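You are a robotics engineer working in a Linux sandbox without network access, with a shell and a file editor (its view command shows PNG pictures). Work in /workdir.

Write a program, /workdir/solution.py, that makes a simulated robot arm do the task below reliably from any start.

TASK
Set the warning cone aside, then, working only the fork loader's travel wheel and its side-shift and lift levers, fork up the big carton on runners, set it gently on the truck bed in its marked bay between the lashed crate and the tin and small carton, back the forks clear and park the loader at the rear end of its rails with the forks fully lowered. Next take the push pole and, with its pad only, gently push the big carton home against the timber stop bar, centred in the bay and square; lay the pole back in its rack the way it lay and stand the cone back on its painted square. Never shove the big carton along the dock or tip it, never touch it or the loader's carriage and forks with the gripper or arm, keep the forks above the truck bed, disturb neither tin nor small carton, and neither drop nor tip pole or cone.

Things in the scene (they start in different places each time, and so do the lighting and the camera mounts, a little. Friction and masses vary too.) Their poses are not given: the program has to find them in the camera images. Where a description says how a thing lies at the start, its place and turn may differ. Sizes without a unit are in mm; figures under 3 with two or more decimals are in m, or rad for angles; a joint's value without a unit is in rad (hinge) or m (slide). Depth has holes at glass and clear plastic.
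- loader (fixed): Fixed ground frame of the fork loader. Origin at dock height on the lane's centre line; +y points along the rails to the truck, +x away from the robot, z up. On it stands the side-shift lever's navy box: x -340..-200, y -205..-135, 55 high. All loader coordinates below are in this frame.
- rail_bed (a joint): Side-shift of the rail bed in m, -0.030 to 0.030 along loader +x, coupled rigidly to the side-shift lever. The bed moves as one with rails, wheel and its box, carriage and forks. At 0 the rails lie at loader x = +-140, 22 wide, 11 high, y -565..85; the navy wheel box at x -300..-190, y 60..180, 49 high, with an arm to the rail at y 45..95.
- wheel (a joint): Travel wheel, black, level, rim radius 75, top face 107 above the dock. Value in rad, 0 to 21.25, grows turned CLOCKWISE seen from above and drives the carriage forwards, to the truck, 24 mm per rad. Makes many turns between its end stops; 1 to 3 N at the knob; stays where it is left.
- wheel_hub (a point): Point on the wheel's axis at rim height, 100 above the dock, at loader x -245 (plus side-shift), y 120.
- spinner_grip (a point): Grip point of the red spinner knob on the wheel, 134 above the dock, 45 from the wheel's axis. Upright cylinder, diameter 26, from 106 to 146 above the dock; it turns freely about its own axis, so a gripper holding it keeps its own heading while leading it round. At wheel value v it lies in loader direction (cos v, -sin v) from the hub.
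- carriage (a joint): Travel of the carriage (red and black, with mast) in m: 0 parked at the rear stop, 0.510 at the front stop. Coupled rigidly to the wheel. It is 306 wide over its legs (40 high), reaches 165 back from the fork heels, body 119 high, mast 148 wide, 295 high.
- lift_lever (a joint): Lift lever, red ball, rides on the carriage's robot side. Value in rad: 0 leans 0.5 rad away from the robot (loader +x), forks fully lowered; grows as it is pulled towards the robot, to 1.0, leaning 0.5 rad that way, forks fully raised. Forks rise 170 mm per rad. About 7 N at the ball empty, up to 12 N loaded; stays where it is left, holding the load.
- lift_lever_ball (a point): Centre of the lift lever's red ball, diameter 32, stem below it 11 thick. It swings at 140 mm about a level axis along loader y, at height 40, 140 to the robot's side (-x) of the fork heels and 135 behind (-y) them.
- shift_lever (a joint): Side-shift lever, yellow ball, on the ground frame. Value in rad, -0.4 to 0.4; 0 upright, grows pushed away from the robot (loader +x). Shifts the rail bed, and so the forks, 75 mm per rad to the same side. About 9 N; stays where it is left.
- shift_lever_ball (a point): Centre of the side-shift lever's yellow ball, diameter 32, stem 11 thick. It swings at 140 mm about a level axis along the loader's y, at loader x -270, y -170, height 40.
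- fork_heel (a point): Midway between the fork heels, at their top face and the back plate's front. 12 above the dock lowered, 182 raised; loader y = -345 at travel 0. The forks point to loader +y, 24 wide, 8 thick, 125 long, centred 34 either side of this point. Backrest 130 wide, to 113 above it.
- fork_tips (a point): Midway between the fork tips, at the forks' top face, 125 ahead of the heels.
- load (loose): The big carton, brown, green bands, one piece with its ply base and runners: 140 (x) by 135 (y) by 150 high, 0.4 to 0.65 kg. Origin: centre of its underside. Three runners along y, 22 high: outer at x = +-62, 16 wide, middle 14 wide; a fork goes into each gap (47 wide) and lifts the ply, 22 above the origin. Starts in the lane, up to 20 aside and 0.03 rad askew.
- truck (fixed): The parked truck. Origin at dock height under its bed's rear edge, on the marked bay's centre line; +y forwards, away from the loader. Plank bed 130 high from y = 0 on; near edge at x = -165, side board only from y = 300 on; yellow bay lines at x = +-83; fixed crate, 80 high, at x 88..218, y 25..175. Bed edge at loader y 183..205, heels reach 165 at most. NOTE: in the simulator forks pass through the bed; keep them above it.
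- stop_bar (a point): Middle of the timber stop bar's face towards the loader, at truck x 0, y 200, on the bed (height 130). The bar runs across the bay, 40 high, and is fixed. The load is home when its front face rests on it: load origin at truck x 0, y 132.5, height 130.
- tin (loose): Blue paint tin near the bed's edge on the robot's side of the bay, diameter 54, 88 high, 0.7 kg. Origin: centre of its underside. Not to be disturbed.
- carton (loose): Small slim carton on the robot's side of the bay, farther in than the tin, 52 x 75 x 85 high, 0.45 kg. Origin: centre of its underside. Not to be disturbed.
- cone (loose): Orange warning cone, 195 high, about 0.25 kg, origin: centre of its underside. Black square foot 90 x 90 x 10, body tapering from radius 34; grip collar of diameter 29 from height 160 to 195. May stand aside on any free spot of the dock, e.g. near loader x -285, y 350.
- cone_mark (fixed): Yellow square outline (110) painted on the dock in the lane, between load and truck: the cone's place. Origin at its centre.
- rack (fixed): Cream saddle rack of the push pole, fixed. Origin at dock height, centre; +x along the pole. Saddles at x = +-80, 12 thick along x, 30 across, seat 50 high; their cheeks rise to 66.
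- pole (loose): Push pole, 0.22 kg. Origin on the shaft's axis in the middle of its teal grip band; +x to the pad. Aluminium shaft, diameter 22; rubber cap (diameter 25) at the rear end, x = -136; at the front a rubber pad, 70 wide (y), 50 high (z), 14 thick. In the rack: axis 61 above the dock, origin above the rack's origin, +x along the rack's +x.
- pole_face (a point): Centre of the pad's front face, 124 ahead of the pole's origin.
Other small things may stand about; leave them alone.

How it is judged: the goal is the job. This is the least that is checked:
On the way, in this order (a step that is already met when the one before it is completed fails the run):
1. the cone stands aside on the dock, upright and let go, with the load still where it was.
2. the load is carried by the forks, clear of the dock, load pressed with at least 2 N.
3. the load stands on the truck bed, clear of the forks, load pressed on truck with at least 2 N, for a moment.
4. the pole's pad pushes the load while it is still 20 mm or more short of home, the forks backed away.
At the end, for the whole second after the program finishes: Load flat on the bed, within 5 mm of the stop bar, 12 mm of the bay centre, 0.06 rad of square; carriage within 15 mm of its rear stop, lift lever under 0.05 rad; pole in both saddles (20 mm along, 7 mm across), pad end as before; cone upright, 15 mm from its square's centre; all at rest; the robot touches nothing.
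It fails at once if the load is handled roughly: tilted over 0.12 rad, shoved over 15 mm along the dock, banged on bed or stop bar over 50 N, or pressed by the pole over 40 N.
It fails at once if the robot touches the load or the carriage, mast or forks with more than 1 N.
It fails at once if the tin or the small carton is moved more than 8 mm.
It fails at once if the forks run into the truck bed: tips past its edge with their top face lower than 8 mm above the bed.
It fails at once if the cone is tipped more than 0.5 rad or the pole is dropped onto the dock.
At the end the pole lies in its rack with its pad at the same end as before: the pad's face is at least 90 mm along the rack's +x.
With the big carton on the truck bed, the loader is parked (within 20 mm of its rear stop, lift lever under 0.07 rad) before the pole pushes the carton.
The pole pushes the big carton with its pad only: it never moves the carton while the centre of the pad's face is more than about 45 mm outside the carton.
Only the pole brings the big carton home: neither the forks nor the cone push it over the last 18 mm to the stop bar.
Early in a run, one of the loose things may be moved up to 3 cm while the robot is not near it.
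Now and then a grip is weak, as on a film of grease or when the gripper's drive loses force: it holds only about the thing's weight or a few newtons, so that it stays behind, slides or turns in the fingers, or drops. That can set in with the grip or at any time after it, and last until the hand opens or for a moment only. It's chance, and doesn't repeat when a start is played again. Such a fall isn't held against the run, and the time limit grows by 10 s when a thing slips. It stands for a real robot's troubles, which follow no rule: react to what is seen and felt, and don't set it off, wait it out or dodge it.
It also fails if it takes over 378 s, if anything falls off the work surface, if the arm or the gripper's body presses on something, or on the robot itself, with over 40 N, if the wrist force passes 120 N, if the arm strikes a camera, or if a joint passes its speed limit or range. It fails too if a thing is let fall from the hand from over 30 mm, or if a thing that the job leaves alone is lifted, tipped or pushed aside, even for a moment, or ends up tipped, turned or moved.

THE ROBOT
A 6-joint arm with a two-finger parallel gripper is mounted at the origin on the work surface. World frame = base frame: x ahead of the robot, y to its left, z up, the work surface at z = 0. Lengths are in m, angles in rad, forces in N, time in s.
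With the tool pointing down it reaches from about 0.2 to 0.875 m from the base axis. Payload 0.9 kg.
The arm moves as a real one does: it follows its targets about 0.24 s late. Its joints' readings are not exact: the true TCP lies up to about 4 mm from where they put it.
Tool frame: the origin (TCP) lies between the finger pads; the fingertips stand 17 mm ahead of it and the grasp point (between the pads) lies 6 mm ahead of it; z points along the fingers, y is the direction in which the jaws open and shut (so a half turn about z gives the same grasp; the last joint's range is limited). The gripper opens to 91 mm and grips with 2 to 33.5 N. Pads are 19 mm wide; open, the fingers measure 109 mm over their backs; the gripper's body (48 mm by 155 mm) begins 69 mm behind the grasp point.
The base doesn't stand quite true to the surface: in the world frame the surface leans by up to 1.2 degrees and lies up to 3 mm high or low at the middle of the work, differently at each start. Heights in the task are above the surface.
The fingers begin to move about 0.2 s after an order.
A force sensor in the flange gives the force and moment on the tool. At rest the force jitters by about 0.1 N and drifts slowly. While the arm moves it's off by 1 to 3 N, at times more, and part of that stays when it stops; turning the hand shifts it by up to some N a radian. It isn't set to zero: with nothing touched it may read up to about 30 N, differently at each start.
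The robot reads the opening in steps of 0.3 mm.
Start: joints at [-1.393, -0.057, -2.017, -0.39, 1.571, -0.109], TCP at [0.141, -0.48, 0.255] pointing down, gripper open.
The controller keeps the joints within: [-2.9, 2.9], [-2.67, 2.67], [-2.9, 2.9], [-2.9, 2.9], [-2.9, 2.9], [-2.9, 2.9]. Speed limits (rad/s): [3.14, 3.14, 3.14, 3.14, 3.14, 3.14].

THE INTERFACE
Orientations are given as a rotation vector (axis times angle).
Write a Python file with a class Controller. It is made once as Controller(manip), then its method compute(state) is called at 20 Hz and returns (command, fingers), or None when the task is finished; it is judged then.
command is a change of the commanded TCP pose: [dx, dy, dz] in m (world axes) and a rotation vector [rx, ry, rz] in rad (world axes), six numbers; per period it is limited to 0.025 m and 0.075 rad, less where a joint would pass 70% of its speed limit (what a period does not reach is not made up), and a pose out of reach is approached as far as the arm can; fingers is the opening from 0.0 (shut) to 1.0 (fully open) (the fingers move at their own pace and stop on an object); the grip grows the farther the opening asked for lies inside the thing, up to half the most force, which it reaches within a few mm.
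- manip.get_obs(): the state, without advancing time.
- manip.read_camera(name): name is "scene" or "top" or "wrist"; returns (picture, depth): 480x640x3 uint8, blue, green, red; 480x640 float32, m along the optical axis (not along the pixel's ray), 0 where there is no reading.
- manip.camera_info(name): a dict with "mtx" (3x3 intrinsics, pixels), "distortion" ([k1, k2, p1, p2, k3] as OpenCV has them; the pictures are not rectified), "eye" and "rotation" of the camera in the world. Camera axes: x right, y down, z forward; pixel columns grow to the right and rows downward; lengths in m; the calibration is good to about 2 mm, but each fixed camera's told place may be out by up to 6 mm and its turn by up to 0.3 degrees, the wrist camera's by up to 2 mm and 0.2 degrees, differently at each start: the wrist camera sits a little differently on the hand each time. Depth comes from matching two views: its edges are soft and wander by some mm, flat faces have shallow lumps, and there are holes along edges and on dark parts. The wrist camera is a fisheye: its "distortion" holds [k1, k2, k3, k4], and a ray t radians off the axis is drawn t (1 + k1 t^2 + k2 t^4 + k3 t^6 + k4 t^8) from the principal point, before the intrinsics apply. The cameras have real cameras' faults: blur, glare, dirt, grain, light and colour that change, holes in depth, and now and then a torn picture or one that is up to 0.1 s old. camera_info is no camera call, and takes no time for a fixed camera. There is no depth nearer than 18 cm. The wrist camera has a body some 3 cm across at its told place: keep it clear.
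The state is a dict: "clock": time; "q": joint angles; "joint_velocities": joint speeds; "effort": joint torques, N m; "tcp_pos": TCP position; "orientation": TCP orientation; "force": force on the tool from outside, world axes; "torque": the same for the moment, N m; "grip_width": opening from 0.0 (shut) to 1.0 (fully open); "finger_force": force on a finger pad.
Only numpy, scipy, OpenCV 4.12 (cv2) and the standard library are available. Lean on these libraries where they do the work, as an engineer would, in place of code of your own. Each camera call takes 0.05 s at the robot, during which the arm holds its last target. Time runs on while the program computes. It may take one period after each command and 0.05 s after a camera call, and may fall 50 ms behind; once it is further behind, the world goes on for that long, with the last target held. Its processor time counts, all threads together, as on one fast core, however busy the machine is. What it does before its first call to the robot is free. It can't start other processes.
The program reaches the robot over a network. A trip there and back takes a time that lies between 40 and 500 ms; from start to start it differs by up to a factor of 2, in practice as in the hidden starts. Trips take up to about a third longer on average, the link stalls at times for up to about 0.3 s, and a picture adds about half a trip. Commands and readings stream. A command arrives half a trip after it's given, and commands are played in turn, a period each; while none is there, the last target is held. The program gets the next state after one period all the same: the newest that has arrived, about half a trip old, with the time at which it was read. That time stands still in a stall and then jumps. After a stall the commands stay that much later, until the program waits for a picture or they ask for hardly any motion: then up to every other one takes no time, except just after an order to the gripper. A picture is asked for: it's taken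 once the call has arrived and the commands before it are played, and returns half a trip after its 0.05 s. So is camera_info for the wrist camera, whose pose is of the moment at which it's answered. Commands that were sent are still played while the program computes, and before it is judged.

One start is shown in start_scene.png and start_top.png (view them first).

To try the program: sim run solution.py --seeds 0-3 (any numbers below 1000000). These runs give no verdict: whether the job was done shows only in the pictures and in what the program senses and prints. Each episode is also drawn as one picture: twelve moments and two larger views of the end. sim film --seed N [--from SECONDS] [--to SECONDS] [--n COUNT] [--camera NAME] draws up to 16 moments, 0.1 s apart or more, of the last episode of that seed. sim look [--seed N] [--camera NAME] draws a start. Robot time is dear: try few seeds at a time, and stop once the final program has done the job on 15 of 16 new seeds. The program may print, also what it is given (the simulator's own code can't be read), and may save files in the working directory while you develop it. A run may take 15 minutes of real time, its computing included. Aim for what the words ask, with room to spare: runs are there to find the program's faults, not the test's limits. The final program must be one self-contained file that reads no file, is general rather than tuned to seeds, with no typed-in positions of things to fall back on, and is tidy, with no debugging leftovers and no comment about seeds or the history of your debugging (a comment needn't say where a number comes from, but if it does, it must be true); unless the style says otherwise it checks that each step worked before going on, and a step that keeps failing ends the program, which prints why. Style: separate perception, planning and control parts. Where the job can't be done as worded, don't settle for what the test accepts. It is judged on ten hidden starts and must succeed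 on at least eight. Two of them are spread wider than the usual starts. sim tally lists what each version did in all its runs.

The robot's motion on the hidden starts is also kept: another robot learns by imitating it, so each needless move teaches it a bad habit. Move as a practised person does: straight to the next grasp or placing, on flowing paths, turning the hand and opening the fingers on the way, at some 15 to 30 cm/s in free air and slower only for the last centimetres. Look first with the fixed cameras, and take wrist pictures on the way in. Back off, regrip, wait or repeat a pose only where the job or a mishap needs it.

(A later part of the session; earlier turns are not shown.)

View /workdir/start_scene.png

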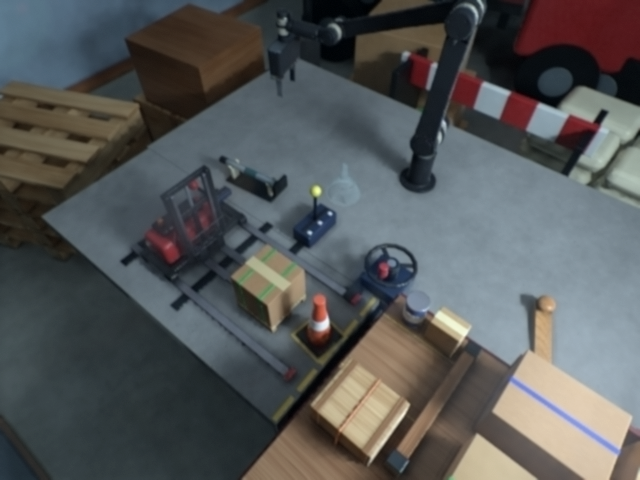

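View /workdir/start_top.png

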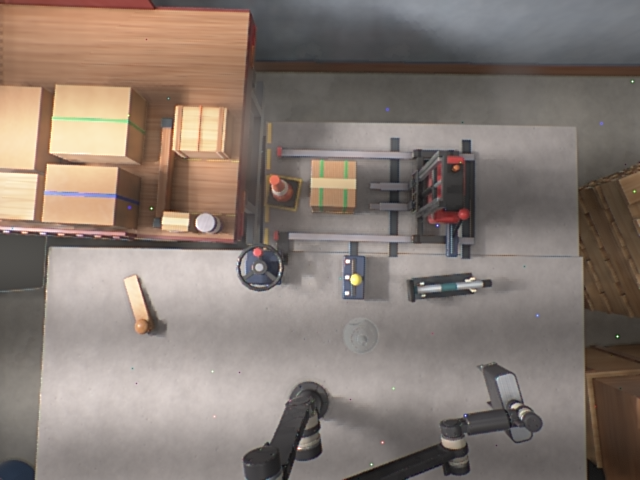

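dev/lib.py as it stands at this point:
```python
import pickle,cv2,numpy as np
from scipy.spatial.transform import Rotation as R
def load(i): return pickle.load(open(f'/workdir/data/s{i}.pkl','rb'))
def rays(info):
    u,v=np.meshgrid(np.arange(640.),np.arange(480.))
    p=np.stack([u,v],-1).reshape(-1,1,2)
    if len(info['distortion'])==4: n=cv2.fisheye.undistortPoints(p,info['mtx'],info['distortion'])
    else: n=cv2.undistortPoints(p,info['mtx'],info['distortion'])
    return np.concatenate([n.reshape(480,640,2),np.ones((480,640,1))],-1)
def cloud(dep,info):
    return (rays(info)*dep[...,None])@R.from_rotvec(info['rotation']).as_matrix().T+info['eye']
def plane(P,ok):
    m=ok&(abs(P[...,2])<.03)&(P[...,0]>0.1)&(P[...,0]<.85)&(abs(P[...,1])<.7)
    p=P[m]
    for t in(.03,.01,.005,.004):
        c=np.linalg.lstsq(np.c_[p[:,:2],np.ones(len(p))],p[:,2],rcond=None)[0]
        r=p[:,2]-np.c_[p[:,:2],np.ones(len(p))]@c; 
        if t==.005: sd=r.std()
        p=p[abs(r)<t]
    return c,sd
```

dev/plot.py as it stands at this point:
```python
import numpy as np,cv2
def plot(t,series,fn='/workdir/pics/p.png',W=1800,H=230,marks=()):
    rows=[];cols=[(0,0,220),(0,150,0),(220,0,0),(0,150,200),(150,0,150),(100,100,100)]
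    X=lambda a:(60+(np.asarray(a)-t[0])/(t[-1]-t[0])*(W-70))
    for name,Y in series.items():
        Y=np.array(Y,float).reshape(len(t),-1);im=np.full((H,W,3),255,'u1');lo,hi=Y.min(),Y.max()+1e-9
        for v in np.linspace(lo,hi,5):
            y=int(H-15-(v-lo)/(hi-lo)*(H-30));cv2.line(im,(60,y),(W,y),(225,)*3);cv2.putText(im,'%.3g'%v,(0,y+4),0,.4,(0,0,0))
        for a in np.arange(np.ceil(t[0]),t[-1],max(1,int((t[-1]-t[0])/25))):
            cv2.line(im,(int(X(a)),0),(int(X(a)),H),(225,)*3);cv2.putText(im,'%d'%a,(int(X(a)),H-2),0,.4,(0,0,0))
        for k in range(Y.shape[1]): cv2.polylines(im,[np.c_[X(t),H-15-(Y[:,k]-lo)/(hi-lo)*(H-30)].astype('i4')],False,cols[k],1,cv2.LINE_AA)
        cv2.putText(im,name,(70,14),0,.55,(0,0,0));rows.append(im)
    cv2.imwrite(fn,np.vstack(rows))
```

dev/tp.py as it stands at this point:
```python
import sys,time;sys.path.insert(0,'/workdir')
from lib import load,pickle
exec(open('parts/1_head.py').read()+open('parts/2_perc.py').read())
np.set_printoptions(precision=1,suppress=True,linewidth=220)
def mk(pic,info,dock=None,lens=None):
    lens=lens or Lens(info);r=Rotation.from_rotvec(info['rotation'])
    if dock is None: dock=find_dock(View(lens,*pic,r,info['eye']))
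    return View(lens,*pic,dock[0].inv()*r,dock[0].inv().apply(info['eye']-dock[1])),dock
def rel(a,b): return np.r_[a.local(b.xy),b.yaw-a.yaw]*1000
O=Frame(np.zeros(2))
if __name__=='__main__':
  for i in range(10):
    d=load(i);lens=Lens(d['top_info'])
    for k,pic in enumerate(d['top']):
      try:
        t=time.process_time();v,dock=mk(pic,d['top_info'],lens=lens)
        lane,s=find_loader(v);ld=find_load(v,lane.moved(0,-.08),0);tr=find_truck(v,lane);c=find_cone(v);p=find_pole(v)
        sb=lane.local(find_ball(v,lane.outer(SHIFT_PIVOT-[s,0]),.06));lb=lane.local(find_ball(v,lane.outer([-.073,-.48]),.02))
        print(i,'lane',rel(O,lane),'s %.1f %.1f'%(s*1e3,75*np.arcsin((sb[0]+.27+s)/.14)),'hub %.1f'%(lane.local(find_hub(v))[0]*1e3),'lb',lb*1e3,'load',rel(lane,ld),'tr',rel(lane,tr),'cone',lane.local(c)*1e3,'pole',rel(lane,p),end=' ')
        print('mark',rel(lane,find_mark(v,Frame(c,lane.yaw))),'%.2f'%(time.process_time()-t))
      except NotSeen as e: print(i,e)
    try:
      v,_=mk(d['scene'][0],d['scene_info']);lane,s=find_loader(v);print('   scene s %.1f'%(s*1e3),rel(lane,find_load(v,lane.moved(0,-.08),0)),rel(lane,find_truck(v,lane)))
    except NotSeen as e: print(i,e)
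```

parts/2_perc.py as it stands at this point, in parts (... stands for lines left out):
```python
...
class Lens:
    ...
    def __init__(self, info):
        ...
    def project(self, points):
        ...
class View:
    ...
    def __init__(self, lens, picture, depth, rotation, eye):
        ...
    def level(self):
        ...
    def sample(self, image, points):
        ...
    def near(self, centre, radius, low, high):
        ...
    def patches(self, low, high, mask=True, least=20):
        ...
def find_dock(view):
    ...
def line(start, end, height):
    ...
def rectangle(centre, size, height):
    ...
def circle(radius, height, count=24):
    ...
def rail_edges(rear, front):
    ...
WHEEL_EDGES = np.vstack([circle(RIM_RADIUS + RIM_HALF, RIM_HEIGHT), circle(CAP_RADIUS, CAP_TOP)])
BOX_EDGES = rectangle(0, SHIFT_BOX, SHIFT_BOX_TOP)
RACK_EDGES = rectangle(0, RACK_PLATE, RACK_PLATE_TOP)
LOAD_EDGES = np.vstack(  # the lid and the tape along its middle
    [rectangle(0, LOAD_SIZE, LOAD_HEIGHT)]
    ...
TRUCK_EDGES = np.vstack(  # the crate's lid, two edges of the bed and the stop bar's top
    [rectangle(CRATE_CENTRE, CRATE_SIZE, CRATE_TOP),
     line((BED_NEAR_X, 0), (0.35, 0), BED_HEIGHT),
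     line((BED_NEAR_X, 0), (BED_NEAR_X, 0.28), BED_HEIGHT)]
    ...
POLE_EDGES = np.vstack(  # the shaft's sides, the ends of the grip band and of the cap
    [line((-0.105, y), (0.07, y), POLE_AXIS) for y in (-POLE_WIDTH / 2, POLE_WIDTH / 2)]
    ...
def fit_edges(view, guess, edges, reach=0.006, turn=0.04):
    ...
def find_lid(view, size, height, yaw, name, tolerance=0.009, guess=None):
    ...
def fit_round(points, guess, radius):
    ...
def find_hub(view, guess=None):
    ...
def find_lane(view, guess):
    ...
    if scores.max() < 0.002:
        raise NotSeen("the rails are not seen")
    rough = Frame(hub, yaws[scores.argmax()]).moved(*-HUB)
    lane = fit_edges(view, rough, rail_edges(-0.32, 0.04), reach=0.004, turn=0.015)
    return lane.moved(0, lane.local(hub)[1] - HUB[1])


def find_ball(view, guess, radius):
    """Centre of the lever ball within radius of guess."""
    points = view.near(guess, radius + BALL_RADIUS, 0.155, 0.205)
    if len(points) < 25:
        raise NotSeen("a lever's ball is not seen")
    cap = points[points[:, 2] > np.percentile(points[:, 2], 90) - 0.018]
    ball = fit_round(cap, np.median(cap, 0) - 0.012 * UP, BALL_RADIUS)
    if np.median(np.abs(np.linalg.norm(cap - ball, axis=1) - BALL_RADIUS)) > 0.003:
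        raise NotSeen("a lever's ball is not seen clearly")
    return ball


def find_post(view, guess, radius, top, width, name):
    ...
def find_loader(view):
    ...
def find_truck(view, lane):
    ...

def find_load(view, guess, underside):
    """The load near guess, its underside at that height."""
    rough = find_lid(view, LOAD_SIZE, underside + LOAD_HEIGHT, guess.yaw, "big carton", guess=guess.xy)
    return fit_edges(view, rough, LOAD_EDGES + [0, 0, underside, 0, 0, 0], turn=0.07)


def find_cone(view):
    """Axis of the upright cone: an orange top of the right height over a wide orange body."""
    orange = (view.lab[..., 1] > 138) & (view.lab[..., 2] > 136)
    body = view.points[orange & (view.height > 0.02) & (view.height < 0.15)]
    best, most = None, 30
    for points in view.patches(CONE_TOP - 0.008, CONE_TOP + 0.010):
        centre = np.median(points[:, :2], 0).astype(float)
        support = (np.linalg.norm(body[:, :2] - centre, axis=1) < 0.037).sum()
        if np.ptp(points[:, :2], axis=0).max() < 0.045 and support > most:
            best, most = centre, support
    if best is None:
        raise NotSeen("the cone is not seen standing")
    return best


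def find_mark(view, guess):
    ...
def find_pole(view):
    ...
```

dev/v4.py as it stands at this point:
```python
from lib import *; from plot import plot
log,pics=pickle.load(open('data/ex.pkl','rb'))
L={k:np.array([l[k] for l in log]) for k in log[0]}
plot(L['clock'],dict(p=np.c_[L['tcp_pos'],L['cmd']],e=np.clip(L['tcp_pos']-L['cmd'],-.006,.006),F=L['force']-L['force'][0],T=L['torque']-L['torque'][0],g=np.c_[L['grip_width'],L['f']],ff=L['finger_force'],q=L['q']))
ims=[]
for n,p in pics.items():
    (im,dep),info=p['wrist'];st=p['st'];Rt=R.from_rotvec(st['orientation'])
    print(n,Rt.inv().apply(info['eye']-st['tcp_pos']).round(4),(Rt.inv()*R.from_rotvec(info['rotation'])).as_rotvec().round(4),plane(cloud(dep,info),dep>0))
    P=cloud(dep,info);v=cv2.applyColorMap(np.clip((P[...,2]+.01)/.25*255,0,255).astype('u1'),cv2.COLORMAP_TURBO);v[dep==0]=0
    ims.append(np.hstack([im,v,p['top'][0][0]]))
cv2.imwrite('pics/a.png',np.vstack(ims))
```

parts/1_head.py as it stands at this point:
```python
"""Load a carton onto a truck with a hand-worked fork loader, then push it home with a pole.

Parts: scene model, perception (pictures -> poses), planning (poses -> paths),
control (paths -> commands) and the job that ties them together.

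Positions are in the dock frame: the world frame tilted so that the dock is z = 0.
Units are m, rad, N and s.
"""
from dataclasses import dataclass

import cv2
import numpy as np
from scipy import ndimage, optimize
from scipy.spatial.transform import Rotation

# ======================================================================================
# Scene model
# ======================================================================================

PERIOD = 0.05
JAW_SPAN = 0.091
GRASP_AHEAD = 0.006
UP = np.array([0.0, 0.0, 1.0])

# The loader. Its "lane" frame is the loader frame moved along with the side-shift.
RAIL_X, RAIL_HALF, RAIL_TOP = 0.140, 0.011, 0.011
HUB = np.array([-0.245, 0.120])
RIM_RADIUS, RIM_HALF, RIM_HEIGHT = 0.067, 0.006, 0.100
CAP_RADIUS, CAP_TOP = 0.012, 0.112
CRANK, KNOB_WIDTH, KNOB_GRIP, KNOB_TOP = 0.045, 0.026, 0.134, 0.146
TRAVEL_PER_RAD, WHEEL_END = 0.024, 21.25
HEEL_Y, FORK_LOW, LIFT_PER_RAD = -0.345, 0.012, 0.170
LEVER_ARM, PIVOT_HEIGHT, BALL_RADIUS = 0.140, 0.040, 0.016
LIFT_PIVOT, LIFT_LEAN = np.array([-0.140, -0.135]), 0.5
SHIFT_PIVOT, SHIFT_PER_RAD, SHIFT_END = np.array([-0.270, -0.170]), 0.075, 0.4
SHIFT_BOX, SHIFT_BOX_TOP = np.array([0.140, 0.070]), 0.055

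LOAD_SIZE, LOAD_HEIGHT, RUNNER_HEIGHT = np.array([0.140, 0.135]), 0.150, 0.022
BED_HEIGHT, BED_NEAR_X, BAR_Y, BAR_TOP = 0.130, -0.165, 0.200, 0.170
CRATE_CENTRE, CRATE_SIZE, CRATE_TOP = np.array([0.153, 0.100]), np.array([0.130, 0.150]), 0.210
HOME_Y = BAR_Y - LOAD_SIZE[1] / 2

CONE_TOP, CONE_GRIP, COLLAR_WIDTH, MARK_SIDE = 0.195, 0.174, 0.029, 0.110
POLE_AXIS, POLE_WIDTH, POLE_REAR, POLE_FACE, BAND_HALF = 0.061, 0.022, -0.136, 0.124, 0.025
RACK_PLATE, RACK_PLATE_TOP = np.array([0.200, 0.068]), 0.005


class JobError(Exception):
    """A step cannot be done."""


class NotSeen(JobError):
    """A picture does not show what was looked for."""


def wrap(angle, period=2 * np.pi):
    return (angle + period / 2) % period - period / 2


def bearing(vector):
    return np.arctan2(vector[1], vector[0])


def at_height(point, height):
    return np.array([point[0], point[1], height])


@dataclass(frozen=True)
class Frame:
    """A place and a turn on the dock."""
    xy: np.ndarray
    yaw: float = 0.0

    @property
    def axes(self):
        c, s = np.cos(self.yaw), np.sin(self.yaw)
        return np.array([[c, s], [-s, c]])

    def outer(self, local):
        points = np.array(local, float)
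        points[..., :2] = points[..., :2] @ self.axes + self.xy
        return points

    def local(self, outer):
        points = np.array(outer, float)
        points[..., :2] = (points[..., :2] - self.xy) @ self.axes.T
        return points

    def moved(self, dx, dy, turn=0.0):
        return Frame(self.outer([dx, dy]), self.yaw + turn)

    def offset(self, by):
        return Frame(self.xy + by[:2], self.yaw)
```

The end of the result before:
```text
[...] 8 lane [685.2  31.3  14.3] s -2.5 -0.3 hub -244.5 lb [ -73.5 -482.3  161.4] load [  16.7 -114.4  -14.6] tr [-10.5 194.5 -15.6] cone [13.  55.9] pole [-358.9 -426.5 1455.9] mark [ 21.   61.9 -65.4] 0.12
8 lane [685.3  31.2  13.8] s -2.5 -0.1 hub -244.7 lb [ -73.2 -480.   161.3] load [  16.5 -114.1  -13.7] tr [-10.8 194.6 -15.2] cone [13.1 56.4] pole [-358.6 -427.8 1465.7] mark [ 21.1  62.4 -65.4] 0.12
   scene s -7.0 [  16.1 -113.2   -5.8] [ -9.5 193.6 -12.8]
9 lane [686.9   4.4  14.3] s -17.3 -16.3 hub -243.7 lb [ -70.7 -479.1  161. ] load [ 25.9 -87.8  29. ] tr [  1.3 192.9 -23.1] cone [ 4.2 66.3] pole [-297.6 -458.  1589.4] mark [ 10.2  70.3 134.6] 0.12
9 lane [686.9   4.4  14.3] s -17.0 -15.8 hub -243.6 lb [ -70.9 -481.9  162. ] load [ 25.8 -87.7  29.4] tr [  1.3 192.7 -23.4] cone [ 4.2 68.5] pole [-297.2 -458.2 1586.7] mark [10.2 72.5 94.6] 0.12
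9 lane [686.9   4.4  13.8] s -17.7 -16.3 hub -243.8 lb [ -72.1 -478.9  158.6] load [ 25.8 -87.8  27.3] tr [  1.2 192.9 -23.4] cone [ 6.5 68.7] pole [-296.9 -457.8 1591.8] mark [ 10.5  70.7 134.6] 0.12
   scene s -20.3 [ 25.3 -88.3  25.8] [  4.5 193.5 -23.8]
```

```bash
cd /workdir; python3 - <<'E'
p='parts/2_perc.py';s=open(p).read()
s=s.replace("(view.height > 0.02) & (view.height < 0.15)]","(view.height > 0.02) & (view.height < 0.10)]")
s=s.replace("""    return best


def find_mark""","""    return find_post(view, best, 0.01, CONE_TOP, COLLAR_WIDTH, "cone's collar") if close else best


def find_free_spot(view, candidates, radius):
    \"\"\"The first candidate with bare dock all round; holes in the depth may be glass.\"\"\"
    disc = np.mgrid[-radius:radius:0.005, -radius:radius:0.005].reshape(2, -1).T
    disc = disc[np.linalg.norm(disc, axis=1) < radius]
    for spot in candidates:
        heights = view.sample(view.height, np.c_[disc + spot, np.zeros(len(disc))][None])
        if np.isnan(heights).mean() < 0.08 and (np.abs(heights) > 0.012).sum() < 4:
            return spot
    raise NotSeen("no free spot for the cone is seen")


def find_mark""").replace("def find_cone(view):","def find_cone(view, close=False):")
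s=s.replace('''def find_ball(''','''def find_rail_offset(view, lane, rear, front):
    """How far along x the rails between rear and front lie from where lane puts them."""
    points = lane.local(view.near(lane.outer([0, rear]), 0.4, RAIL_TOP - 0.003, RAIL_TOP + 0.005))
    across = points[(points[:, 1] > rear) & (points[:, 1] < front), 0] + RAIL_X
    across = across[np.abs(across) < 0.025]
    if len(across) < 100:
        raise NotSeen("the rails are not seen")
    rough = lane.moved(np.median(across), 0)
    return lane.local(fit_edges(view, rough, rail_edges(rear, front), reach=0.002, turn=0.0).xy)[0]


def find_ball(''')
s+='''def fit_pole(view, guess):
    """Exact frames of the pole and of its rack, from close by."""
    points = guess.local(view.near(guess.xy, 0.2, POLE_AXIS + 0.006, POLE_AXIS + 0.017))
    points = points[(np.abs(points[:, 1]) < 0.03) & (points[:, 0] < 0.06), :2]
    if len(points) < 300:
        raise NotSeen("the pole is not seen in its rack")
    dx, dy, x, y = cv2.fitLine(points.astype(np.float32), cv2.DIST_HUBER, 0.01, 0.001, 0.001).ravel()
    along = np.percentile(points[:, 0], 0.5) - POLE_REAR
    rough = guess.moved(along, y + (along - x) * dy / dx, np.arctan(dy / dx))
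    pole = fit_edges(view, rough, POLE_EDGES, turn=0.03)
    return pole, fit_edges(view, pole, RACK_EDGES, reach=0.03, turn=0.05)


'''
open(p,'w').write(s)
E
sed -i 's/CAP_TOP = 0.012, 0.112/CAP_TOP = 0.012, 0.111/' parts/1_head.py
cat > parts/3_plan.py <<'E'
# ======================================================================================
# Planning. A pose is the grasp point and a rotation vector that turns the hand from
# pointing down, with its jaws along x and its camera towards -y. A path is a pose a period.
# ======================================================================================

FREE_SPEED, NEAR_SPEED, TOUCH_SPEED, ACCELERATION = 0.28, 0.12, 0.04, 0.7
TURN_LENGTH = 0.25       # m of path that a rad of turn counts for
HOVER = 0.265            # the fingers clear the levers and the wrist camera has depth on them
WHEEL_RATE, LEVER_RATE = 3.0, 0.7
LAG_SHRINK = 0.0072      # the arm's lag shrinks a circle by this times its rate squared
LEVER_GIVE = 0.02        # rad by which the arm gives way under a lever's friction
HEEL_GAP = 0.006
CARRY_LIFT = 0.95
# Forks midway between touching the load's ply and touching the bed.
CLEAR_LIFT = (BED_HEIGHT + (RUNNER_HEIGHT + 0.008) / 2 - FORK_LOW) / LIFT_PER_RAD
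PUSH_HEIGHT = BED_HEIGHT + 0.042


def hand_pose(point, height, yaw):
    return np.array([point[0], point[1], height, 0.0, 0.0, yaw])


def raised(pose, height):
    return np.r_[pose[:2], height, pose[3:]]


@dataclass
class Via:
    """A pose to pass, the speed on the way there and how early its corner is rounded."""
    pose: np.ndarray
    speed: float = FREE_SPEED
    rounding: float = 0.0


def pace(distance, limit, acceleration):
    """Distance reached after each period, from rest to rest, under a speed limit at each point."""
    squared = np.r_[0.0, limit[1:-1] ** 2, 0.0]
    gain = 2 * acceleration * distance
    forward = np.minimum.accumulate(squared - gain) + gain
    backward = np.minimum.accumulate((squared + gain)[::-1])[::-1] - gain
    speed = np.sqrt(np.maximum(np.minimum(forward, backward), 0.0))
    times = np.r_[0.0, np.cumsum(2 * np.diff(distance) / (speed[1:] + speed[:-1] + 1e-12))]
    return np.interp(np.arange(PERIOD, times[-1] + PERIOD, PERIOD), times, distance)


def plan_path(start, vias):
    """Straight lines through the vias, with rounded corners."""
    scale = np.array([1, 1, 1, TURN_LENGTH, TURN_LENGTH, TURN_LENGTH])
    share = np.linspace(0, 1, 41)[1:, None]
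    points, limits = [start[None] * scale], [[0.0]]
    for via, after in zip(vias, [*vias[1:], vias[-1]]):
        here, corner = points[-1][-1], via.pose * scale
        back, onward = here - corner, after.pose * scale - corner
        entry = corner + back * min(1.0, via.rounding / (np.linalg.norm(back) + 1e-9))
        leave = corner + onward * min(0.5 if after.rounding else 1.0,
                                      via.rounding / (np.linalg.norm(onward) + 1e-9))
        points += [here + share * (entry - here),
                   (1 - share) ** 2 * entry + 2 * share * (1 - share) * corner + share ** 2 * leave]
        limits += [np.full(len(share), via.speed), np.linspace(via.speed, after.speed, len(share))]
    points, limits = np.vstack(points), np.concatenate(limits)
    moves = np.r_[True, np.linalg.norm(np.diff(points, axis=0), axis=1) > 1e-6]
    points, limits = points[moves], limits[moves]
    if len(points) < 3:
        return np.array([vias[-1].pose])
    distance = np.r_[0.0, np.cumsum(np.linalg.norm(np.diff(points, axis=0), axis=1))]
    bend = np.linalg.norm(np.gradient(np.gradient(points, distance, axis=0), distance, axis=0), axis=1)
    reached = pace(distance, np.minimum(limits, np.sqrt(1.5 * ACCELERATION / (bend + 1e-6))), ACCELERATION)
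    return np.column_stack([np.interp(reached, distance, column) for column in points.T]) / scale


def sweep(start, goal, rate, acceleration):
    """An angle for each period, from start to goal."""
    distance = np.linspace(0, abs(goal - start) + 1e-6, 400)
    return start + np.sign(goal - start) * pace(distance, np.full(400, rate), acceleration)


def crank_offset(wheel):
    return CRANK * np.array([np.cos(wheel), -np.sin(wheel)])


def lever_offset(lean):
    """From a lever's pivot to its ball; lean counts from upright, away from the robot."""
    return LEVER_ARM * np.array([np.sin(lean), 0.0, np.cos(lean)])


def joined(pose, path):
    """The path, eased in from a pose that lies slightly off its start."""
    fade = np.clip(1 - np.arange(1, len(path) + 1) / min(6, len(path)), 0, 1)
    return path + fade[:, None] * (pose - path[0])


def plan_cranking(pose, hub, start, goal):
    angles = np.r_[start, sweep(start, goal, WHEEL_RATE, 4.0)]
    widening = 1 + LAG_SHRINK * np.gradient(angles, PERIOD) ** 2
    return joined(pose, np.array([np.r_[hub.outer(crank_offset(angle) * wider), pose[2:]]
                                  for angle, wider in zip(angles, widening)]))


def plan_swing(pose, pivot, pivot_height, start, goal, rate):
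    leans = np.r_[start, sweep(start, goal, rate, 1.5)]
    return joined(pose, np.array([np.r_[pivot.outer(lever_offset(lean)) + pivot_height * UP, pose[3:]]
                                  for lean in leans]))


def plan_transit(pose, goal, lane, heel):
    """Vias up from a handle and over to goal, keeping to the robot's side of the mast."""
    top = max(pose[2], goal[2], HOVER)
    vias = [Via(raised(pose, top), rounding=max(0.0, top - pose[2] - 0.03))]
    ends = lane.local([pose[:2], goal[:2]])
    if (ends[0, 1] - heel + 0.05) * (ends[1, 1] - heel + 0.05) < 0:
        vias += [Via(hand_pose(lane.outer([-0.2, y]), top, lane.yaw), rounding=0.08)
                 for x, y in ends if x > -0.16 and abs(y - heel) < 0.2]
    if goal[2] < top - 0.03:
        vias.append(Via(raised(goal, top), rounding=0.09))
    return vias + [Via(goal)]


def plan_carry(pose, goal, height, straight):
    """Vias up, across at height and gently down; the first and last stretch are upright."""
    return [Via(raised(pose, height), rounding=height - pose[2] - straight),
            Via(raised(goal, height), rounding=height - goal[2] - straight),
            Via(raised(goal, goal[2] + 0.015)), Via(goal, TOUCH_SPEED)]


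def aside_spots(loader, cone):
    """Places for the cone out of the way of the loader and of the hand at work, nearest first."""
    spots = loader.outer([(x, y) for x in np.arange(-0.32, -0.45, -0.02)
                          for y in np.r_[-0.06, -0.04, -0.02, np.arange(0.3, 0.46, 0.025)]])
    spots = spots[np.linalg.norm(spots, axis=1) > 0.27]
    return spots[np.argsort(np.linalg.norm(spots - cone, axis=1))]


def shift_to_bay(lane, truck, load, travel):
    """The change of side-shift that brings the carried load over the bay's centre line."""
    arrival = load.xy + lane.axes[1] * travel
    return -truck.local(arrival)[0] / np.cos(truck.yaw - lane.yaw)


E
cat > parts/4_ctl.py <<'E'
# ======================================================================================
# Control. Motions are generators that yield once a period.
# ======================================================================================

HAND_DOWN = Rotation.from_euler("xz", [np.pi, -np.pi / 2])
FIRM_GRIP = 10.0


class Arm:
    """Keeps the commanded pose and reads the robot's state in the dock frame."""

    def __init__(self):
        self.state = None
        self.dock_turn, self.dock_origin = Rotation.identity(), np.zeros(3)
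        self.pose = self.sent = np.zeros(6)
        self.opening = JAW_SPAN
        self.held_width = None

    def set_dock(self, turn, origin):
        """Take the dock frame and, the arm being at rest, its pose as the commanded one."""
        self.dock_turn, self.dock_origin = turn, origin
        rotation, _ = self.tcp
        self.pose = self.sent = np.r_[self.at, (rotation * HAND_DOWN.inv()).as_rotvec()]

    def to_dock(self, rotvec, point):
        back = self.dock_turn.inv()
        return back * Rotation.from_rotvec(np.array(rotvec)), back.apply(point - self.dock_origin)

    @property
    def tcp(self):
        return self.to_dock(self.state["orientation"], self.state["tcp_pos"])

    @property
    def at(self):
        rotation, point = self.tcp
        return point + rotation.apply(GRASP_AHEAD * UP)

    @property
    def force(self):
        return np.array(self.state["force"])

    @property
    def width(self):
        return self.state["grip_width"] * JAW_SPAN

    def command(self):
        """The robot command that leads from the last pose sent to the present one."""
        old, new = (self.dock_turn * Rotation.from_rotvec(pose[3:]) * HAND_DOWN
                    for pose in (self.sent, self.pose))
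        move = (self.dock_turn.apply(self.pose[:3] - self.sent[:3])
                + old.apply(GRASP_AHEAD * UP) - new.apply(GRASP_AHEAD * UP))
        self.sent = self.pose
        return np.r_[move, (new * old.inv()).as_rotvec()], self.opening / JAW_SPAN

    def hold(self, seconds, until=None):
        """Stay put; True if until came true in that time."""
        return (yield from self.follow([self.pose] * round(seconds / PERIOD), until))

    def follow(self, path, until=None):
        """Play a path; True if until came true and cut it short."""
        for pose in path:
            if until is not None and until():
                return True
            self.pose = np.array(pose)
            yield
        return False

    def move(self, vias, until=None):
        return (yield from self.follow(plan_path(self.pose, vias), until))

    def settle(self, until=None):
        """Wait for the readings to show the arm at rest; True if until came true first."""
        yield from self.hold(0.2, until)
        yield from self.hold(2.0, lambda: (until is not None and until())
                             or np.abs(self.state["joint_velocities"]).max() < 0.008)
        return until is not None and until()

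    def grip(self, width):
        """Close on a thing of that width; True if it is then held firmly."""
        self.opening, self.held_width = 0.0, width
        return (yield from self.hold(1.8, self.firm))

    def release(self, opening):
        self.opening = opening
        if not (yield from self.hold(3.0, lambda: self.width > min(opening - 0.003, self.held_width + 0.005)
                                     and self.state["finger_force"] < 0.5)):
            raise JobError("the fingers do not open")

    def firm(self):
        return abs(self.width - self.held_width) < 0.005 and self.state["finger_force"] > FIRM_GRIP

    def empty(self):
        return self.width < self.held_width / 2


class Cameras:
    """Takes views in the dock frame and remembers the height of the dock under the hand."""

    def __init__(self, manip, arm):
        self.manip, self.arm = manip, arm
        self.info = {name: manip.camera_info(name) for name in ("top", "scene", "wrist")}
        self.lenses = {}
        self.floor = 0.0
        arm.state = manip.get_obs()
        hand, tcp = arm.tcp
        rotation, eye = arm.to_dock(self.info["wrist"]["rotation"], self.info["wrist"]["eye"])
        self.mount = hand.inv() * rotation, hand.inv().apply(eye - tcp)

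    def view(self, name):
        picture, depth = self.manip.read_camera(name)
        self.arm.state = self.manip.get_obs()
        if name not in self.lenses:
            self.lenses[name] = Lens(self.info[name])
        if name == "wrist":
            hand, tcp = self.arm.tcp
            view = View(self.lenses[name], picture, depth,
                        hand * self.mount[0], tcp + hand.apply(self.mount[1]))
            self.floor = view.level()
            return view
        place = self.arm.to_dock(self.info[name]["rotation"], self.info[name]["eye"])
        return View(self.lenses[name], picture, depth, *place)

    def look(self, name, measure):
        """What measure makes of a fresh view; a bad picture is taken again."""
        for _ in range(3):
            try:
                return measure(self.view(name))
            except NotSeen:
                continue
        return measure(self.view(name))


E
cat > parts/5_job.py <<'E'
# ======================================================================================
# The job
# ======================================================================================

TRIES = 4
HANDLE_OPENING, POLE_OPENING = 0.056, 0.040
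JAM_FORCE = 35.0


class Job:
    """The steps of the task. Things are kept where the top camera sees them; the wrist
    camera gives the offset from there to where the arm finds them."""

    def __init__(self, arm, cameras):
        self.arm, self.cameras, self.look = arm, cameras, cameras.look
        self.offset = np.zeros(2)
        self.lane = self.truck = self.load = self.cone = self.mark = self.pole = None
        self.shift = self.wheel = self.lift = 0.0

    @property
    def heel(self):
        return HEEL_Y + self.wheel * TRAVEL_PER_RAD

    def run(self):
        yield from self.survey()
        yield from self.set_cone_aside()
        yield from self.fork_up_load()
        yield from self.set_load_on_truck()
        yield from self.park_loader()
        yield from self.push_load_home()
        yield from self.return_cone()

    # ---- looking ----

    def survey(self):
        yield from self.arm.hold(0.2)
        dock = self.look("top", find_dock)
        self.arm.set_dock(*dock)

        def measure(view):
            self.lane, self.shift = find_loader(view)
            self.truck = find_truck(view, self.lane)
            self.load = find_lid(view, LOAD_SIZE, LOAD_HEIGHT, self.lane.yaw, "big carton")
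            self.cone = find_cone(view)
            self.check_carriage(view)

        self.look("top", measure)
        self.arm.set_dock(*dock)

    def lift_ball(self):
        return self.lane.outer(LIFT_PIVOT + [0, self.heel] + lever_offset(LIFT_LEAN - self.lift)[:2])

    def check_carriage(self, view):
        """The lift lever's ball must be where the wheel and the lever should have put it."""
        expected = self.lift_ball()
        if np.linalg.norm(find_ball(view, expected, 0.02)[:2] - expected) > 0.012:
            raise NotSeen("the carriage or its lift lever is not where it should be")

    def see_load(self, underside):
        """Update the load's frame from the top camera."""
        self.load = self.look("top", lambda view: find_load(view, self.load, underside))

    # ---- reaching ----

    def hover(self, point, yaw, opening=HANDLE_OPENING, height=HOVER):
        """Bring the wrist camera over a point seen by the top camera."""
        self.arm.opening = opening
        goal = hand_pose(Frame(point + self.offset, yaw).outer([0, 0.008]), height + self.cameras.floor, yaw)
        yield from self.arm.move(plan_transit(self.arm.pose, goal, self.lane, self.heel))
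        yield from self.arm.hold(0.3)

    def take(self, point, height, yaw, width):
        """Go down on a thing seen by the wrist camera and grip it; True if it is held."""
        goal = hand_pose(point, height + self.cameras.floor, yaw)
        yield from self.arm.move([Via(raised(goal, goal[2] + 0.05), rounding=0.025), Via(goal, NEAR_SPEED)])
        yield from self.arm.hold(0.1)
        return (yield from self.arm.grip(width))

    def put_down(self, vias, opening):
        """Carry the held thing along the vias and let go; True if it was still held at the end."""
        arm = self.arm
        path = plan_path(arm.pose, vias)
        down = np.flatnonzero(path[:, 2] > path[-1, 2] + 0.04)[-1]
        yield from arm.follow(path[:down], arm.empty)
        carrying = arm.force[2]

        def stopped():
            return arm.empty() or arm.force[2] - carrying > 8.0

        if (yield from arm.follow(path[down:], stopped)) or (yield from arm.settle(stopped)):
            if not arm.empty():
                yield from arm.move([Via(raised(arm.pose, arm.at[2]))])
        arrived = not arm.empty()
        yield from arm.release(opening)
        return arrived

    # ---- the cone ----

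    def set_cone_aside(self):
        spot = None

        def from_close(view):
            return find_cone(view, close=True), find_load(view, self.load, 0.0)

        def from_above(view):
            candidates = aside_spots(self.lane.moved(-self.shift, 0), self.cone)
            return find_load(view, self.load, 0.0), find_free_spot(view, candidates, 0.07)

        spot = self.look("top", from_above)[1]
        for _ in range(TRIES):
            yield from self.hover(self.cone, self.lane.yaw)
            cone, load = self.look("wrist", from_close)
            self.lane_floor = self.cameras.floor
            held = yield from self.take(cone, CONE_GRIP, self.lane.yaw, COLLAR_WIDTH)
            self.see_load(0.0)
            self.offset = load.xy - self.load.xy
            if held:
                goal = hand_pose(spot + self.offset, CONE_GRIP + self.cameras.floor - 0.002, self.lane.yaw)
                vias = plan_carry(self.arm.pose, goal, CONE_GRIP + 0.18, 0.12)
                if (yield from self.put_down(vias, HANDLE_OPENING)):
                    self.mark = self.look("top", lambda view: find_mark(view, Frame(self.cone, self.lane.yaw)))
                    self.cone = spot
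                    return
            yield from self.arm.release(HANDLE_OPENING)
        raise JobError("the cone could not be set aside")

    def return_cone(self):
        for _ in range(TRIES):
            yield from self.hover(self.cone, self.lane.yaw)
            cone = self.look("wrist", lambda view: find_cone(view, close=True))
            if (yield from self.take(cone, CONE_GRIP, self.lane.yaw, COLLAR_WIDTH)):
                goal = hand_pose(self.mark.xy + self.offset, CONE_GRIP + self.lane_floor - 0.002, self.lane.yaw)
                vias = plan_carry(self.arm.pose, goal, CONE_GRIP + 0.14, 0.09)
                if (yield from self.put_down(vias, HANDLE_OPENING)):
                    yield from self.hover(self.mark.xy, self.lane.yaw)
                    cone, mark = self.look("wrist", lambda view: (find_cone(view, close=True), find_mark(view, self.mark)))
                    print("cone off", (cone - mark.xy) * 1000)
                    return
            yield from self.arm.release(HANDLE_OPENING)
        raise JobError("the cone could not be put back")

    # ---- the loader's controls ----

    def turn_wheel(self, goal):
        arm, yaw = self.arm, self.lane.yaw

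        def measure(view):
            hub = Frame(find_hub(view, self.lane.outer(HUB) + self.offset), yaw)
            return hub, find_post(view, hub.xy, CRANK + 0.005, KNOB_TOP, KNOB_WIDTH, "wheel's knob")

        def count_turns(knob):
            self.wheel += wrap(-bearing(hub.local(knob)) - self.wheel)

        def trouble():
            if not arm.firm():
                return True
            count_turns(arm.at)
            return np.linalg.norm(arm.force - free) > JAM_FORCE

        for _ in range(TRIES):
            x, y = crank_offset(self.wheel)
            yield from self.hover(self.lane.outer(HUB + [x, max(y, -0.01)]), yaw)
            hub, knob = self.look("wrist", measure)
            count_turns(knob)
            free = arm.force
            done = yield from self.take(knob, KNOB_GRIP, yaw, KNOB_WIDTH)
            done = done and not (yield from arm.follow(plan_cranking(arm.pose, hub, self.wheel, goal), trouble))
            done = done and not (yield from arm.settle(trouble))
            yield from arm.release(HANDLE_OPENING)
            if done and abs(self.wheel - goal) < 0.15:
                return
        raise JobError("the travel wheel could not be turned to its goal")

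    def swing_lever(self, pivot_in_lane, lean, goal, rate=LEVER_RATE, exact=False):
        """Lead a lever from about lean to goal; return the lean it is left at."""
        arm, lane = self.arm, self.lane.offset(self.offset)
        pivot = None

        def measure(view):
            ball = find_ball(view, lane.outer(pivot_in_lane + lever_offset(lean)[:2]), 0.035)
            x, y, _ = lane.local(ball) - lever_offset(lean)
            if exact:
                x = pivot_in_lane[0] + find_rail_offset(view, lane, y - 0.2, y - 0.07)
            return ball, pivot or lane.moved(x, y)

        def lean_at(point):
            return np.arcsin(pivot.local(point)[0] / LEVER_ARM)

        def trouble():
            nonlocal lean
            if not arm.firm():
                return True
            lean = lean_at(arm.at)
            return np.linalg.norm(arm.force - free) > JAM_FORCE

        for _ in range(TRIES):
            yield from self.hover(self.lane.outer(pivot_in_lane + lever_offset(lean)[:2]), lane.yaw)
            ball, pivot = self.look("wrist", measure)
            print("lean expected %.3f seen %.3f goal %.3f" % (lean, lean_at(ball), goal))
            lean, free = lean_at(ball), arm.force
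            held = yield from self.take(ball, PIVOT_HEIGHT + lever_offset(lean)[2], lane.yaw, 2 * BALL_RADIUS)
            aim = goal + np.sign(goal - lean) * LEVER_GIVE
            for _ in range(3):
                path = plan_swing(arm.pose, pivot, PIVOT_HEIGHT + self.cameras.floor, lean_at(arm.pose), aim, rate)
                held = held and not (yield from arm.follow(path, trouble)) and not (yield from arm.settle(trouble))
                print("  reached %.3f" % lean)
                if not held or abs(goal - lean) < 0.01:
                    break
                aim += goal - lean
            yield from arm.release(HANDLE_OPENING)
            if held and abs(goal - lean) < 0.02:
                return lean
        raise JobError("a lever could not be led to its goal")

    def side_shift(self, change):
        goal = np.clip((self.shift + change) / SHIFT_PER_RAD, -SHIFT_END, SHIFT_END)
        lean = yield from self.swing_lever(SHIFT_PIVOT - [self.shift, 0], self.shift / SHIFT_PER_RAD, goal)
        self.move_lane(lean * SHIFT_PER_RAD - self.shift)

    def move_lane(self, change):
        self.lane, self.shift = self.lane.moved(change, 0), self.shift + change

    def set_lift(self, goal, **how):
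        lean = yield from self.swing_lever(LIFT_PIVOT + [0, self.heel], LIFT_LEAN - self.lift,
                                           LIFT_LEAN - goal, **how)
        self.lift = LIFT_LEAN - lean

    # ---- loading ----

    def see_lane_and_load(self, underside):
        lane, self.load = self.look("top", lambda view: (find_lane(view, self.lane),
                                                         find_load(view, self.load, underside)))
        print("lane corr", self.lane.local(lane.xy) * 1000, (lane.yaw - self.lane.yaw) * 1000, "load", lane.local(self.load.xy) * 1000, self.load.yaw - lane.yaw)
        self.move_lane(self.lane.local(self.load.xy)[0] - lane.local(self.load.xy)[0])

    def fork_up_load(self):
        for attempt in range(TRIES + 1):
            self.see_lane_and_load(0.0)
            aside, ahead = self.lane.local(self.load.xy)
            if abs(aside) < 0.0025:
                break
            if attempt == TRIES:
                raise JobError("the forks could not be lined up with the big carton")
            yield from self.side_shift(aside)
        yield from self.turn_wheel((ahead - LOAD_SIZE[1] / 2 - HEEL_GAP - HEEL_Y) / TRAVEL_PER_RAD)
        yield from self.set_lift(CARRY_LIFT)
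        self.see_load(FORK_LOW + self.lift * LIFT_PER_RAD - RUNNER_HEIGHT)
        print("carried", self.lane.local(self.load.xy) * 1000, self.load.yaw - self.lane.yaw)

    def set_load_on_truck(self):
        front = WHEEL_END - 0.08
        travel = (front - self.wheel) * TRAVEL_PER_RAD
        change = shift_to_bay(self.lane, self.truck, self.load, travel)
        if abs(change) > 0.003:
            yield from self.side_shift(change)
            self.see_load(FORK_LOW + self.lift * LIFT_PER_RAD - RUNNER_HEIGHT)
            print("bay residual", shift_to_bay(self.lane, self.truck, self.load, travel) * 1000)
        yield from self.turn_wheel(front)
        self.load = self.load.offset(self.lane.axes[1] * travel)
        print("expected on truck", self.truck.local(self.load.xy) * 1000, self.load.yaw - self.truck.yaw)
        yield from self.set_lift(CLEAR_LIFT, rate=0.15, exact=True)

    def park_loader(self):
        yield from self.turn_wheel(0.03)
        yield from self.set_lift(0.005)

        def measure(view):
            self.check_carriage(view)
            self.load = find_load(view, self.load, BED_HEIGHT)

        self.look("top", measure)
        print("on truck", self.truck.local(self.load.xy) * 1000, self.load.yaw - self.truck.yaw)

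    # ---- the pole ----

    def push_load_home(self):
        arm = self.arm
        yaw = self.pole.yaw - np.pi / 2
        yield from self.hover(self.pole.xy, yaw, POLE_OPENING, 0.16)
        pole, rack = self.look("wrist", lambda view: fit_pole(view, self.pole.offset(self.offset)))
        print("pole in rack", rack.local(pole.xy) * 1000, pole.yaw - rack.yaw)
        rack_floor = self.cameras.floor
        held = yield from self.take(pole.xy, POLE_AXIS, pole.yaw - np.pi / 2, POLE_WIDTH)
        self.cameras.view("wrist")
        truck = self.truck.offset(self.offset)
        x, y = self.truck.local(self.load.xy)

        def pushing(x, y):
            return hand_pose(truck.outer([x, y - LOAD_SIZE[1] / 2 - POLE_FACE]), PUSH_HEIGHT + self.lane_floor, truck.yaw)

        start = pushing(x, y - 0.04)
        yield from arm.move([Via(raised(arm.pose, 0.26), rounding=0.07), Via(raised(start, 0.26), rounding=0.06),
                             Via(start, rounding=0.02), Via(pushing(x, y - 0.012), NEAR_SPEED)], arm.empty)
        self.cameras.view("wrist")
        free = arm.force
        yield from arm.move([Via(pushing(x, y + 0.005), 0.025), Via(pushing(0, HOME_Y - 0.007), 0.05), Via(pushing(0, HOME_Y + 0.007), 0.01)],
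                            lambda: (free - arm.force)[:2] @ truck.axes[1] > 10)
        yield from arm.settle()
        print("push", truck.local(arm.at) * 1000, arm.force - free)
        goal = hand_pose(rack.xy, POLE_AXIS + rack_floor - 0.001, rack.yaw - np.pi / 2)
        back = pushing(0, HOME_Y - 0.09)
        vias = [Via(raised(back, 0.2), rounding=0.03), Via(raised(back, 0.27), rounding=0.04)] + plan_carry(back, goal, 0.27, 0.13)[1:]
        yield from self.put_down(vias, POLE_OPENING)
        self.see_load(BED_HEIGHT)
        print("home", self.truck.local(self.load.xy) * 1000, self.load.yaw - self.truck.yaw)


class Controller:
    def __init__(self, manip):
        self.arm = Arm()
        self.steps = Job(self.arm, Cameras(manip, self.arm)).run()

    def compute(self, state):
        self.arm.state = state
        try:
            next(self.steps)
        except StopIteration:
            return None
        except JobError as error:
            print(f"Stopped: {error}.")
            return None
        return self.arm.command()
E
sed -i 's/            self.cone = find_cone(view)$/            self.cone, self.pole = find_cone(view), find_pole(view)/' parts/5_job.py
cat > dev/wrap.py <<'E'

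# ---- dev logging ----
import pickle as _pk, time as _t, traceback as _tb, builtins as _b
np.set_printoptions(precision=1,suppress=True,linewidth=200)
_C=Controller; _clock=[0]
def print(*a): _b.print('%.1f'%_clock[0],*[round(float(x),3) if isinstance(x,(float,np.floating)) else x for x in a])
class _M:
    def __init__(s,m): s.m=m; s.pics=[]; s.info={}
    def get_obs(s): return s.m.get_obs()
    def camera_info(s,n): s.info[n]=s.m.camera_info(n); s.st0=s.m.get_obs(); return s.info[n]
    def read_camera(s,n):
        r=s.m.read_camera(n); s.pics.append((n,r,s.m.get_obs())); return r
class Controller(_C):
    def __init__(s,m):
        s.mm=_M(m); s.log=[]; super().__init__(s.mm); s.job=s.steps.gi_frame.f_locals['self']
    def compute(s,st):
        _clock[0]=st['clock']
        try: o=super().compute(st)
        except Exception: _b.print(_tb.format_exc()); o=None
        if o is not None and '_tamper' in globals(): o=_tamper(s,st,o)
        s.log.append(dict(st,cmd=s.arm.pose,at=s.arm.at,f=s.arm.opening))
        if o is None:
            fn='/workdir/data/run_%d.pkl'%(_t.time_ns()//1000%10**10); _b.print('LOG',fn)
            J={k:((v.xy,v.yaw) if isinstance(v,Frame) else v) for k,v in vars(s.job).items() if isinstance(v,(Frame,float,np.ndarray))}
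            _pk.dump(dict(log=s.log,pics=s.mm.pics,info=s.mm.info,st0=s.mm.st0,dock=(s.arm.dock_turn.as_rotvec(),s.arm.dock_origin),job=J),open(fn,'wb'))
        return o
E
cat > dev/go.sh <<'E'
#!/bin/bash
cd /workdir; cat parts/*.py > solution.py; cat solution.py dev/wrap.py $2 > dev/logged.py
sim run dev/logged.py --seeds $1 > dev/out.txt
awk '/^seed [0-9]+:/{s=$2;sub(":","",s)} /LOG/{system("mv "$2" data/r"s".pkl");next} {print}' dev/out.txt
E
chmod +x dev/go.sh
cat > dev/pl.py <<'E'
import sys;from lib import *; from plot import plot
log=pickle.load(open(f'data/r{sys.argv[1]}.pkl','rb'))['log']
a,b=(float(x) for x in sys.argv[2:4]) if len(sys.argv)>2 else (0,999)
log=[l for l in log if a<=l['clock']<=b]
L={k:np.array([l[k] for l in log]) for k in log[0]}
plot(L['clock'],dict(p=L['at'],e=np.clip(L['at']-L['cmd'][:,:3],-.008,.008),F=L['force']-L['force'][0],g=np.c_[L['grip_width']*91,L['f']*1000],ff=L['finger_force']))
E
cat > dev/t2.py <<'E'
from tp import *
exec(open('parts/3_plan.py').read())
log,pics=pickle.load(open('data/ex.pkl','rb'))
d=load(0);v,dock=mk(d['top'][0],d['top_info']);lane,s=find_loader(v)
W={}
for n in pics: W[n]=mk(*pics[n]['wrist'],dock)[0];print(n,W[n].level())
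l0=find_load(v,lane.moved(0,-.08),0);l1=find_load(W['cone'],l0,0);off=l1.xy-l0.xy;print(off*1e3,(find_cone(W['cone'],True)-find_cone(v))*1e3)
h=find_hub(W['knob'],lane.outer(HUB)+off);print((h-lane.outer(HUB))*1e3,(find_post(W['knob'],h,.05,KNOB_TOP,KNOB_WIDTH,'')-h)*1e3)
L=lane.offset(off);print(L.local(find_ball(W['lb'],L.outer([-.073,-.48]),.035))*1e3,L.local(find_ball(W['sb'],L.outer(SHIFT_PIVOT),.035))*1e3,find_rail_offset(W['knob'],L,-.1,0.03))
p,r=fit_pole(W['pole'],find_pole(v).offset(off));print(rel(L,p),rel(p,r))
q=L.local(W['pole'].near(L.outer([-.17,-.48]),.08,.025,.1));q=q[q[:,0]<-.16];print(np.percentile(q,[.5,50,99.5],axis=0)*1e3)
for i in range(10):
    d=load(i)
    for pic in d['top']:
        v,_=mk(pic,d['top_info']);lane,s=find_loader(v);c=find_cone(v);print(lane.local(c)*1e3,lane.moved(-s,0).local(find_free_spot(v,aside_spots(lane.moved(-s,0),c),.07))*1e3,end='')
    print()
a=hand_pose([.7,0],.17,0);P=plan_path(a,plan_carry(a,hand_pose([.35,0],.17,.1),.35,.12));print(np.linalg.norm(np.diff(P[:,:3],axis=0),axis=1)*2e3)
E
python3 dev/t2.py
```

```text
pole -0.006944292690604925
lb -0.007095597684383392
sb -0.007111131213605404
knob -0.007348751649260521
cone -0.007349484600126743
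[-2.6  5.6] [-1.9  4. ]
[-4.6  1.5] [44.9 -1.6]
[ -70.5 -483.6  162.9] [-271.2 -173.4  180. ] -0.0011824960312874111
[-292.9 -401.5 1570.1] [28.   1.   0.6]
[[-194.  -500.5   36.5]
 [-180.9 -483.8   59. ]
 [-160.2 -466.9   62.1]]
[-19.5  56.7] [-320.  -20.][-20.   56.7] [-320.  -20.][-19.4  56.9] [-320.  -20.]
[27.9 59.9] [-320.  -20.][29.3 59.6] [-320.  -20.][27.1 60.1] [-320.  -20.]
[-9.9 62.6] [-320.  -20.][-7.5 63. ] [-320.  -20.][-7.3 65.1] [-320.  -20.]
[-14.9  72.5] [-320.  -20.][-13.1  72.2] [-320.  -20.][-14.3  70.2] [-320.  -20.]
[ 7.  70.9] [-320.  -20.][ 6.  70.9] [-320.  -20.][ 5.1 72.6] [-320.  -20.]
[-12.6  58.5] [-320.  -20.][-13.3  57.8] [-320.  -20.][-13.9  60.3] [-320.  -20.]
[-15.   57.2] [-320.  -20.][-16.4  56.2] [-320.  -20.][-17.3  55. ] [-320.  -20.]
[-7.6 56.8] [-320.  -20.][-7.8 54.4] [-320.  -20.][-8.3 56.8] [-320.  -20.]
[13.  56.5] [-320.  -20.][13.1 55.8] [-320.  -20.][13.2 56.2] [-320.  -20.]
[ 4.1 66.5] [-320.  -20.][ 4.3 68.4] [-320.  -20.][ 6.5 68.6] [-320.  -20.]
[ 3.9  8.7 12.2 15.7 19.2 22.7 26.2 28.  28.  28.  28.  28.  27.7 24.9 22.1 21.2 22.1 24.9 27.7 27.9 27.9 27.9 27.9 27.9 27.9 27.9 27.9 27.9 27.9 27.9 27.9 27.9 27.9 27.9 27.9 27.9 27.9 26.  22.9 21.2 21.6 23.9 27.1
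 28.  28.  28.  28.  27.2 24.  20.5 17.  13.5  9.9  6.6  4.1  4.   4.   4.   4.   4.   4.   2.   0.1]
```

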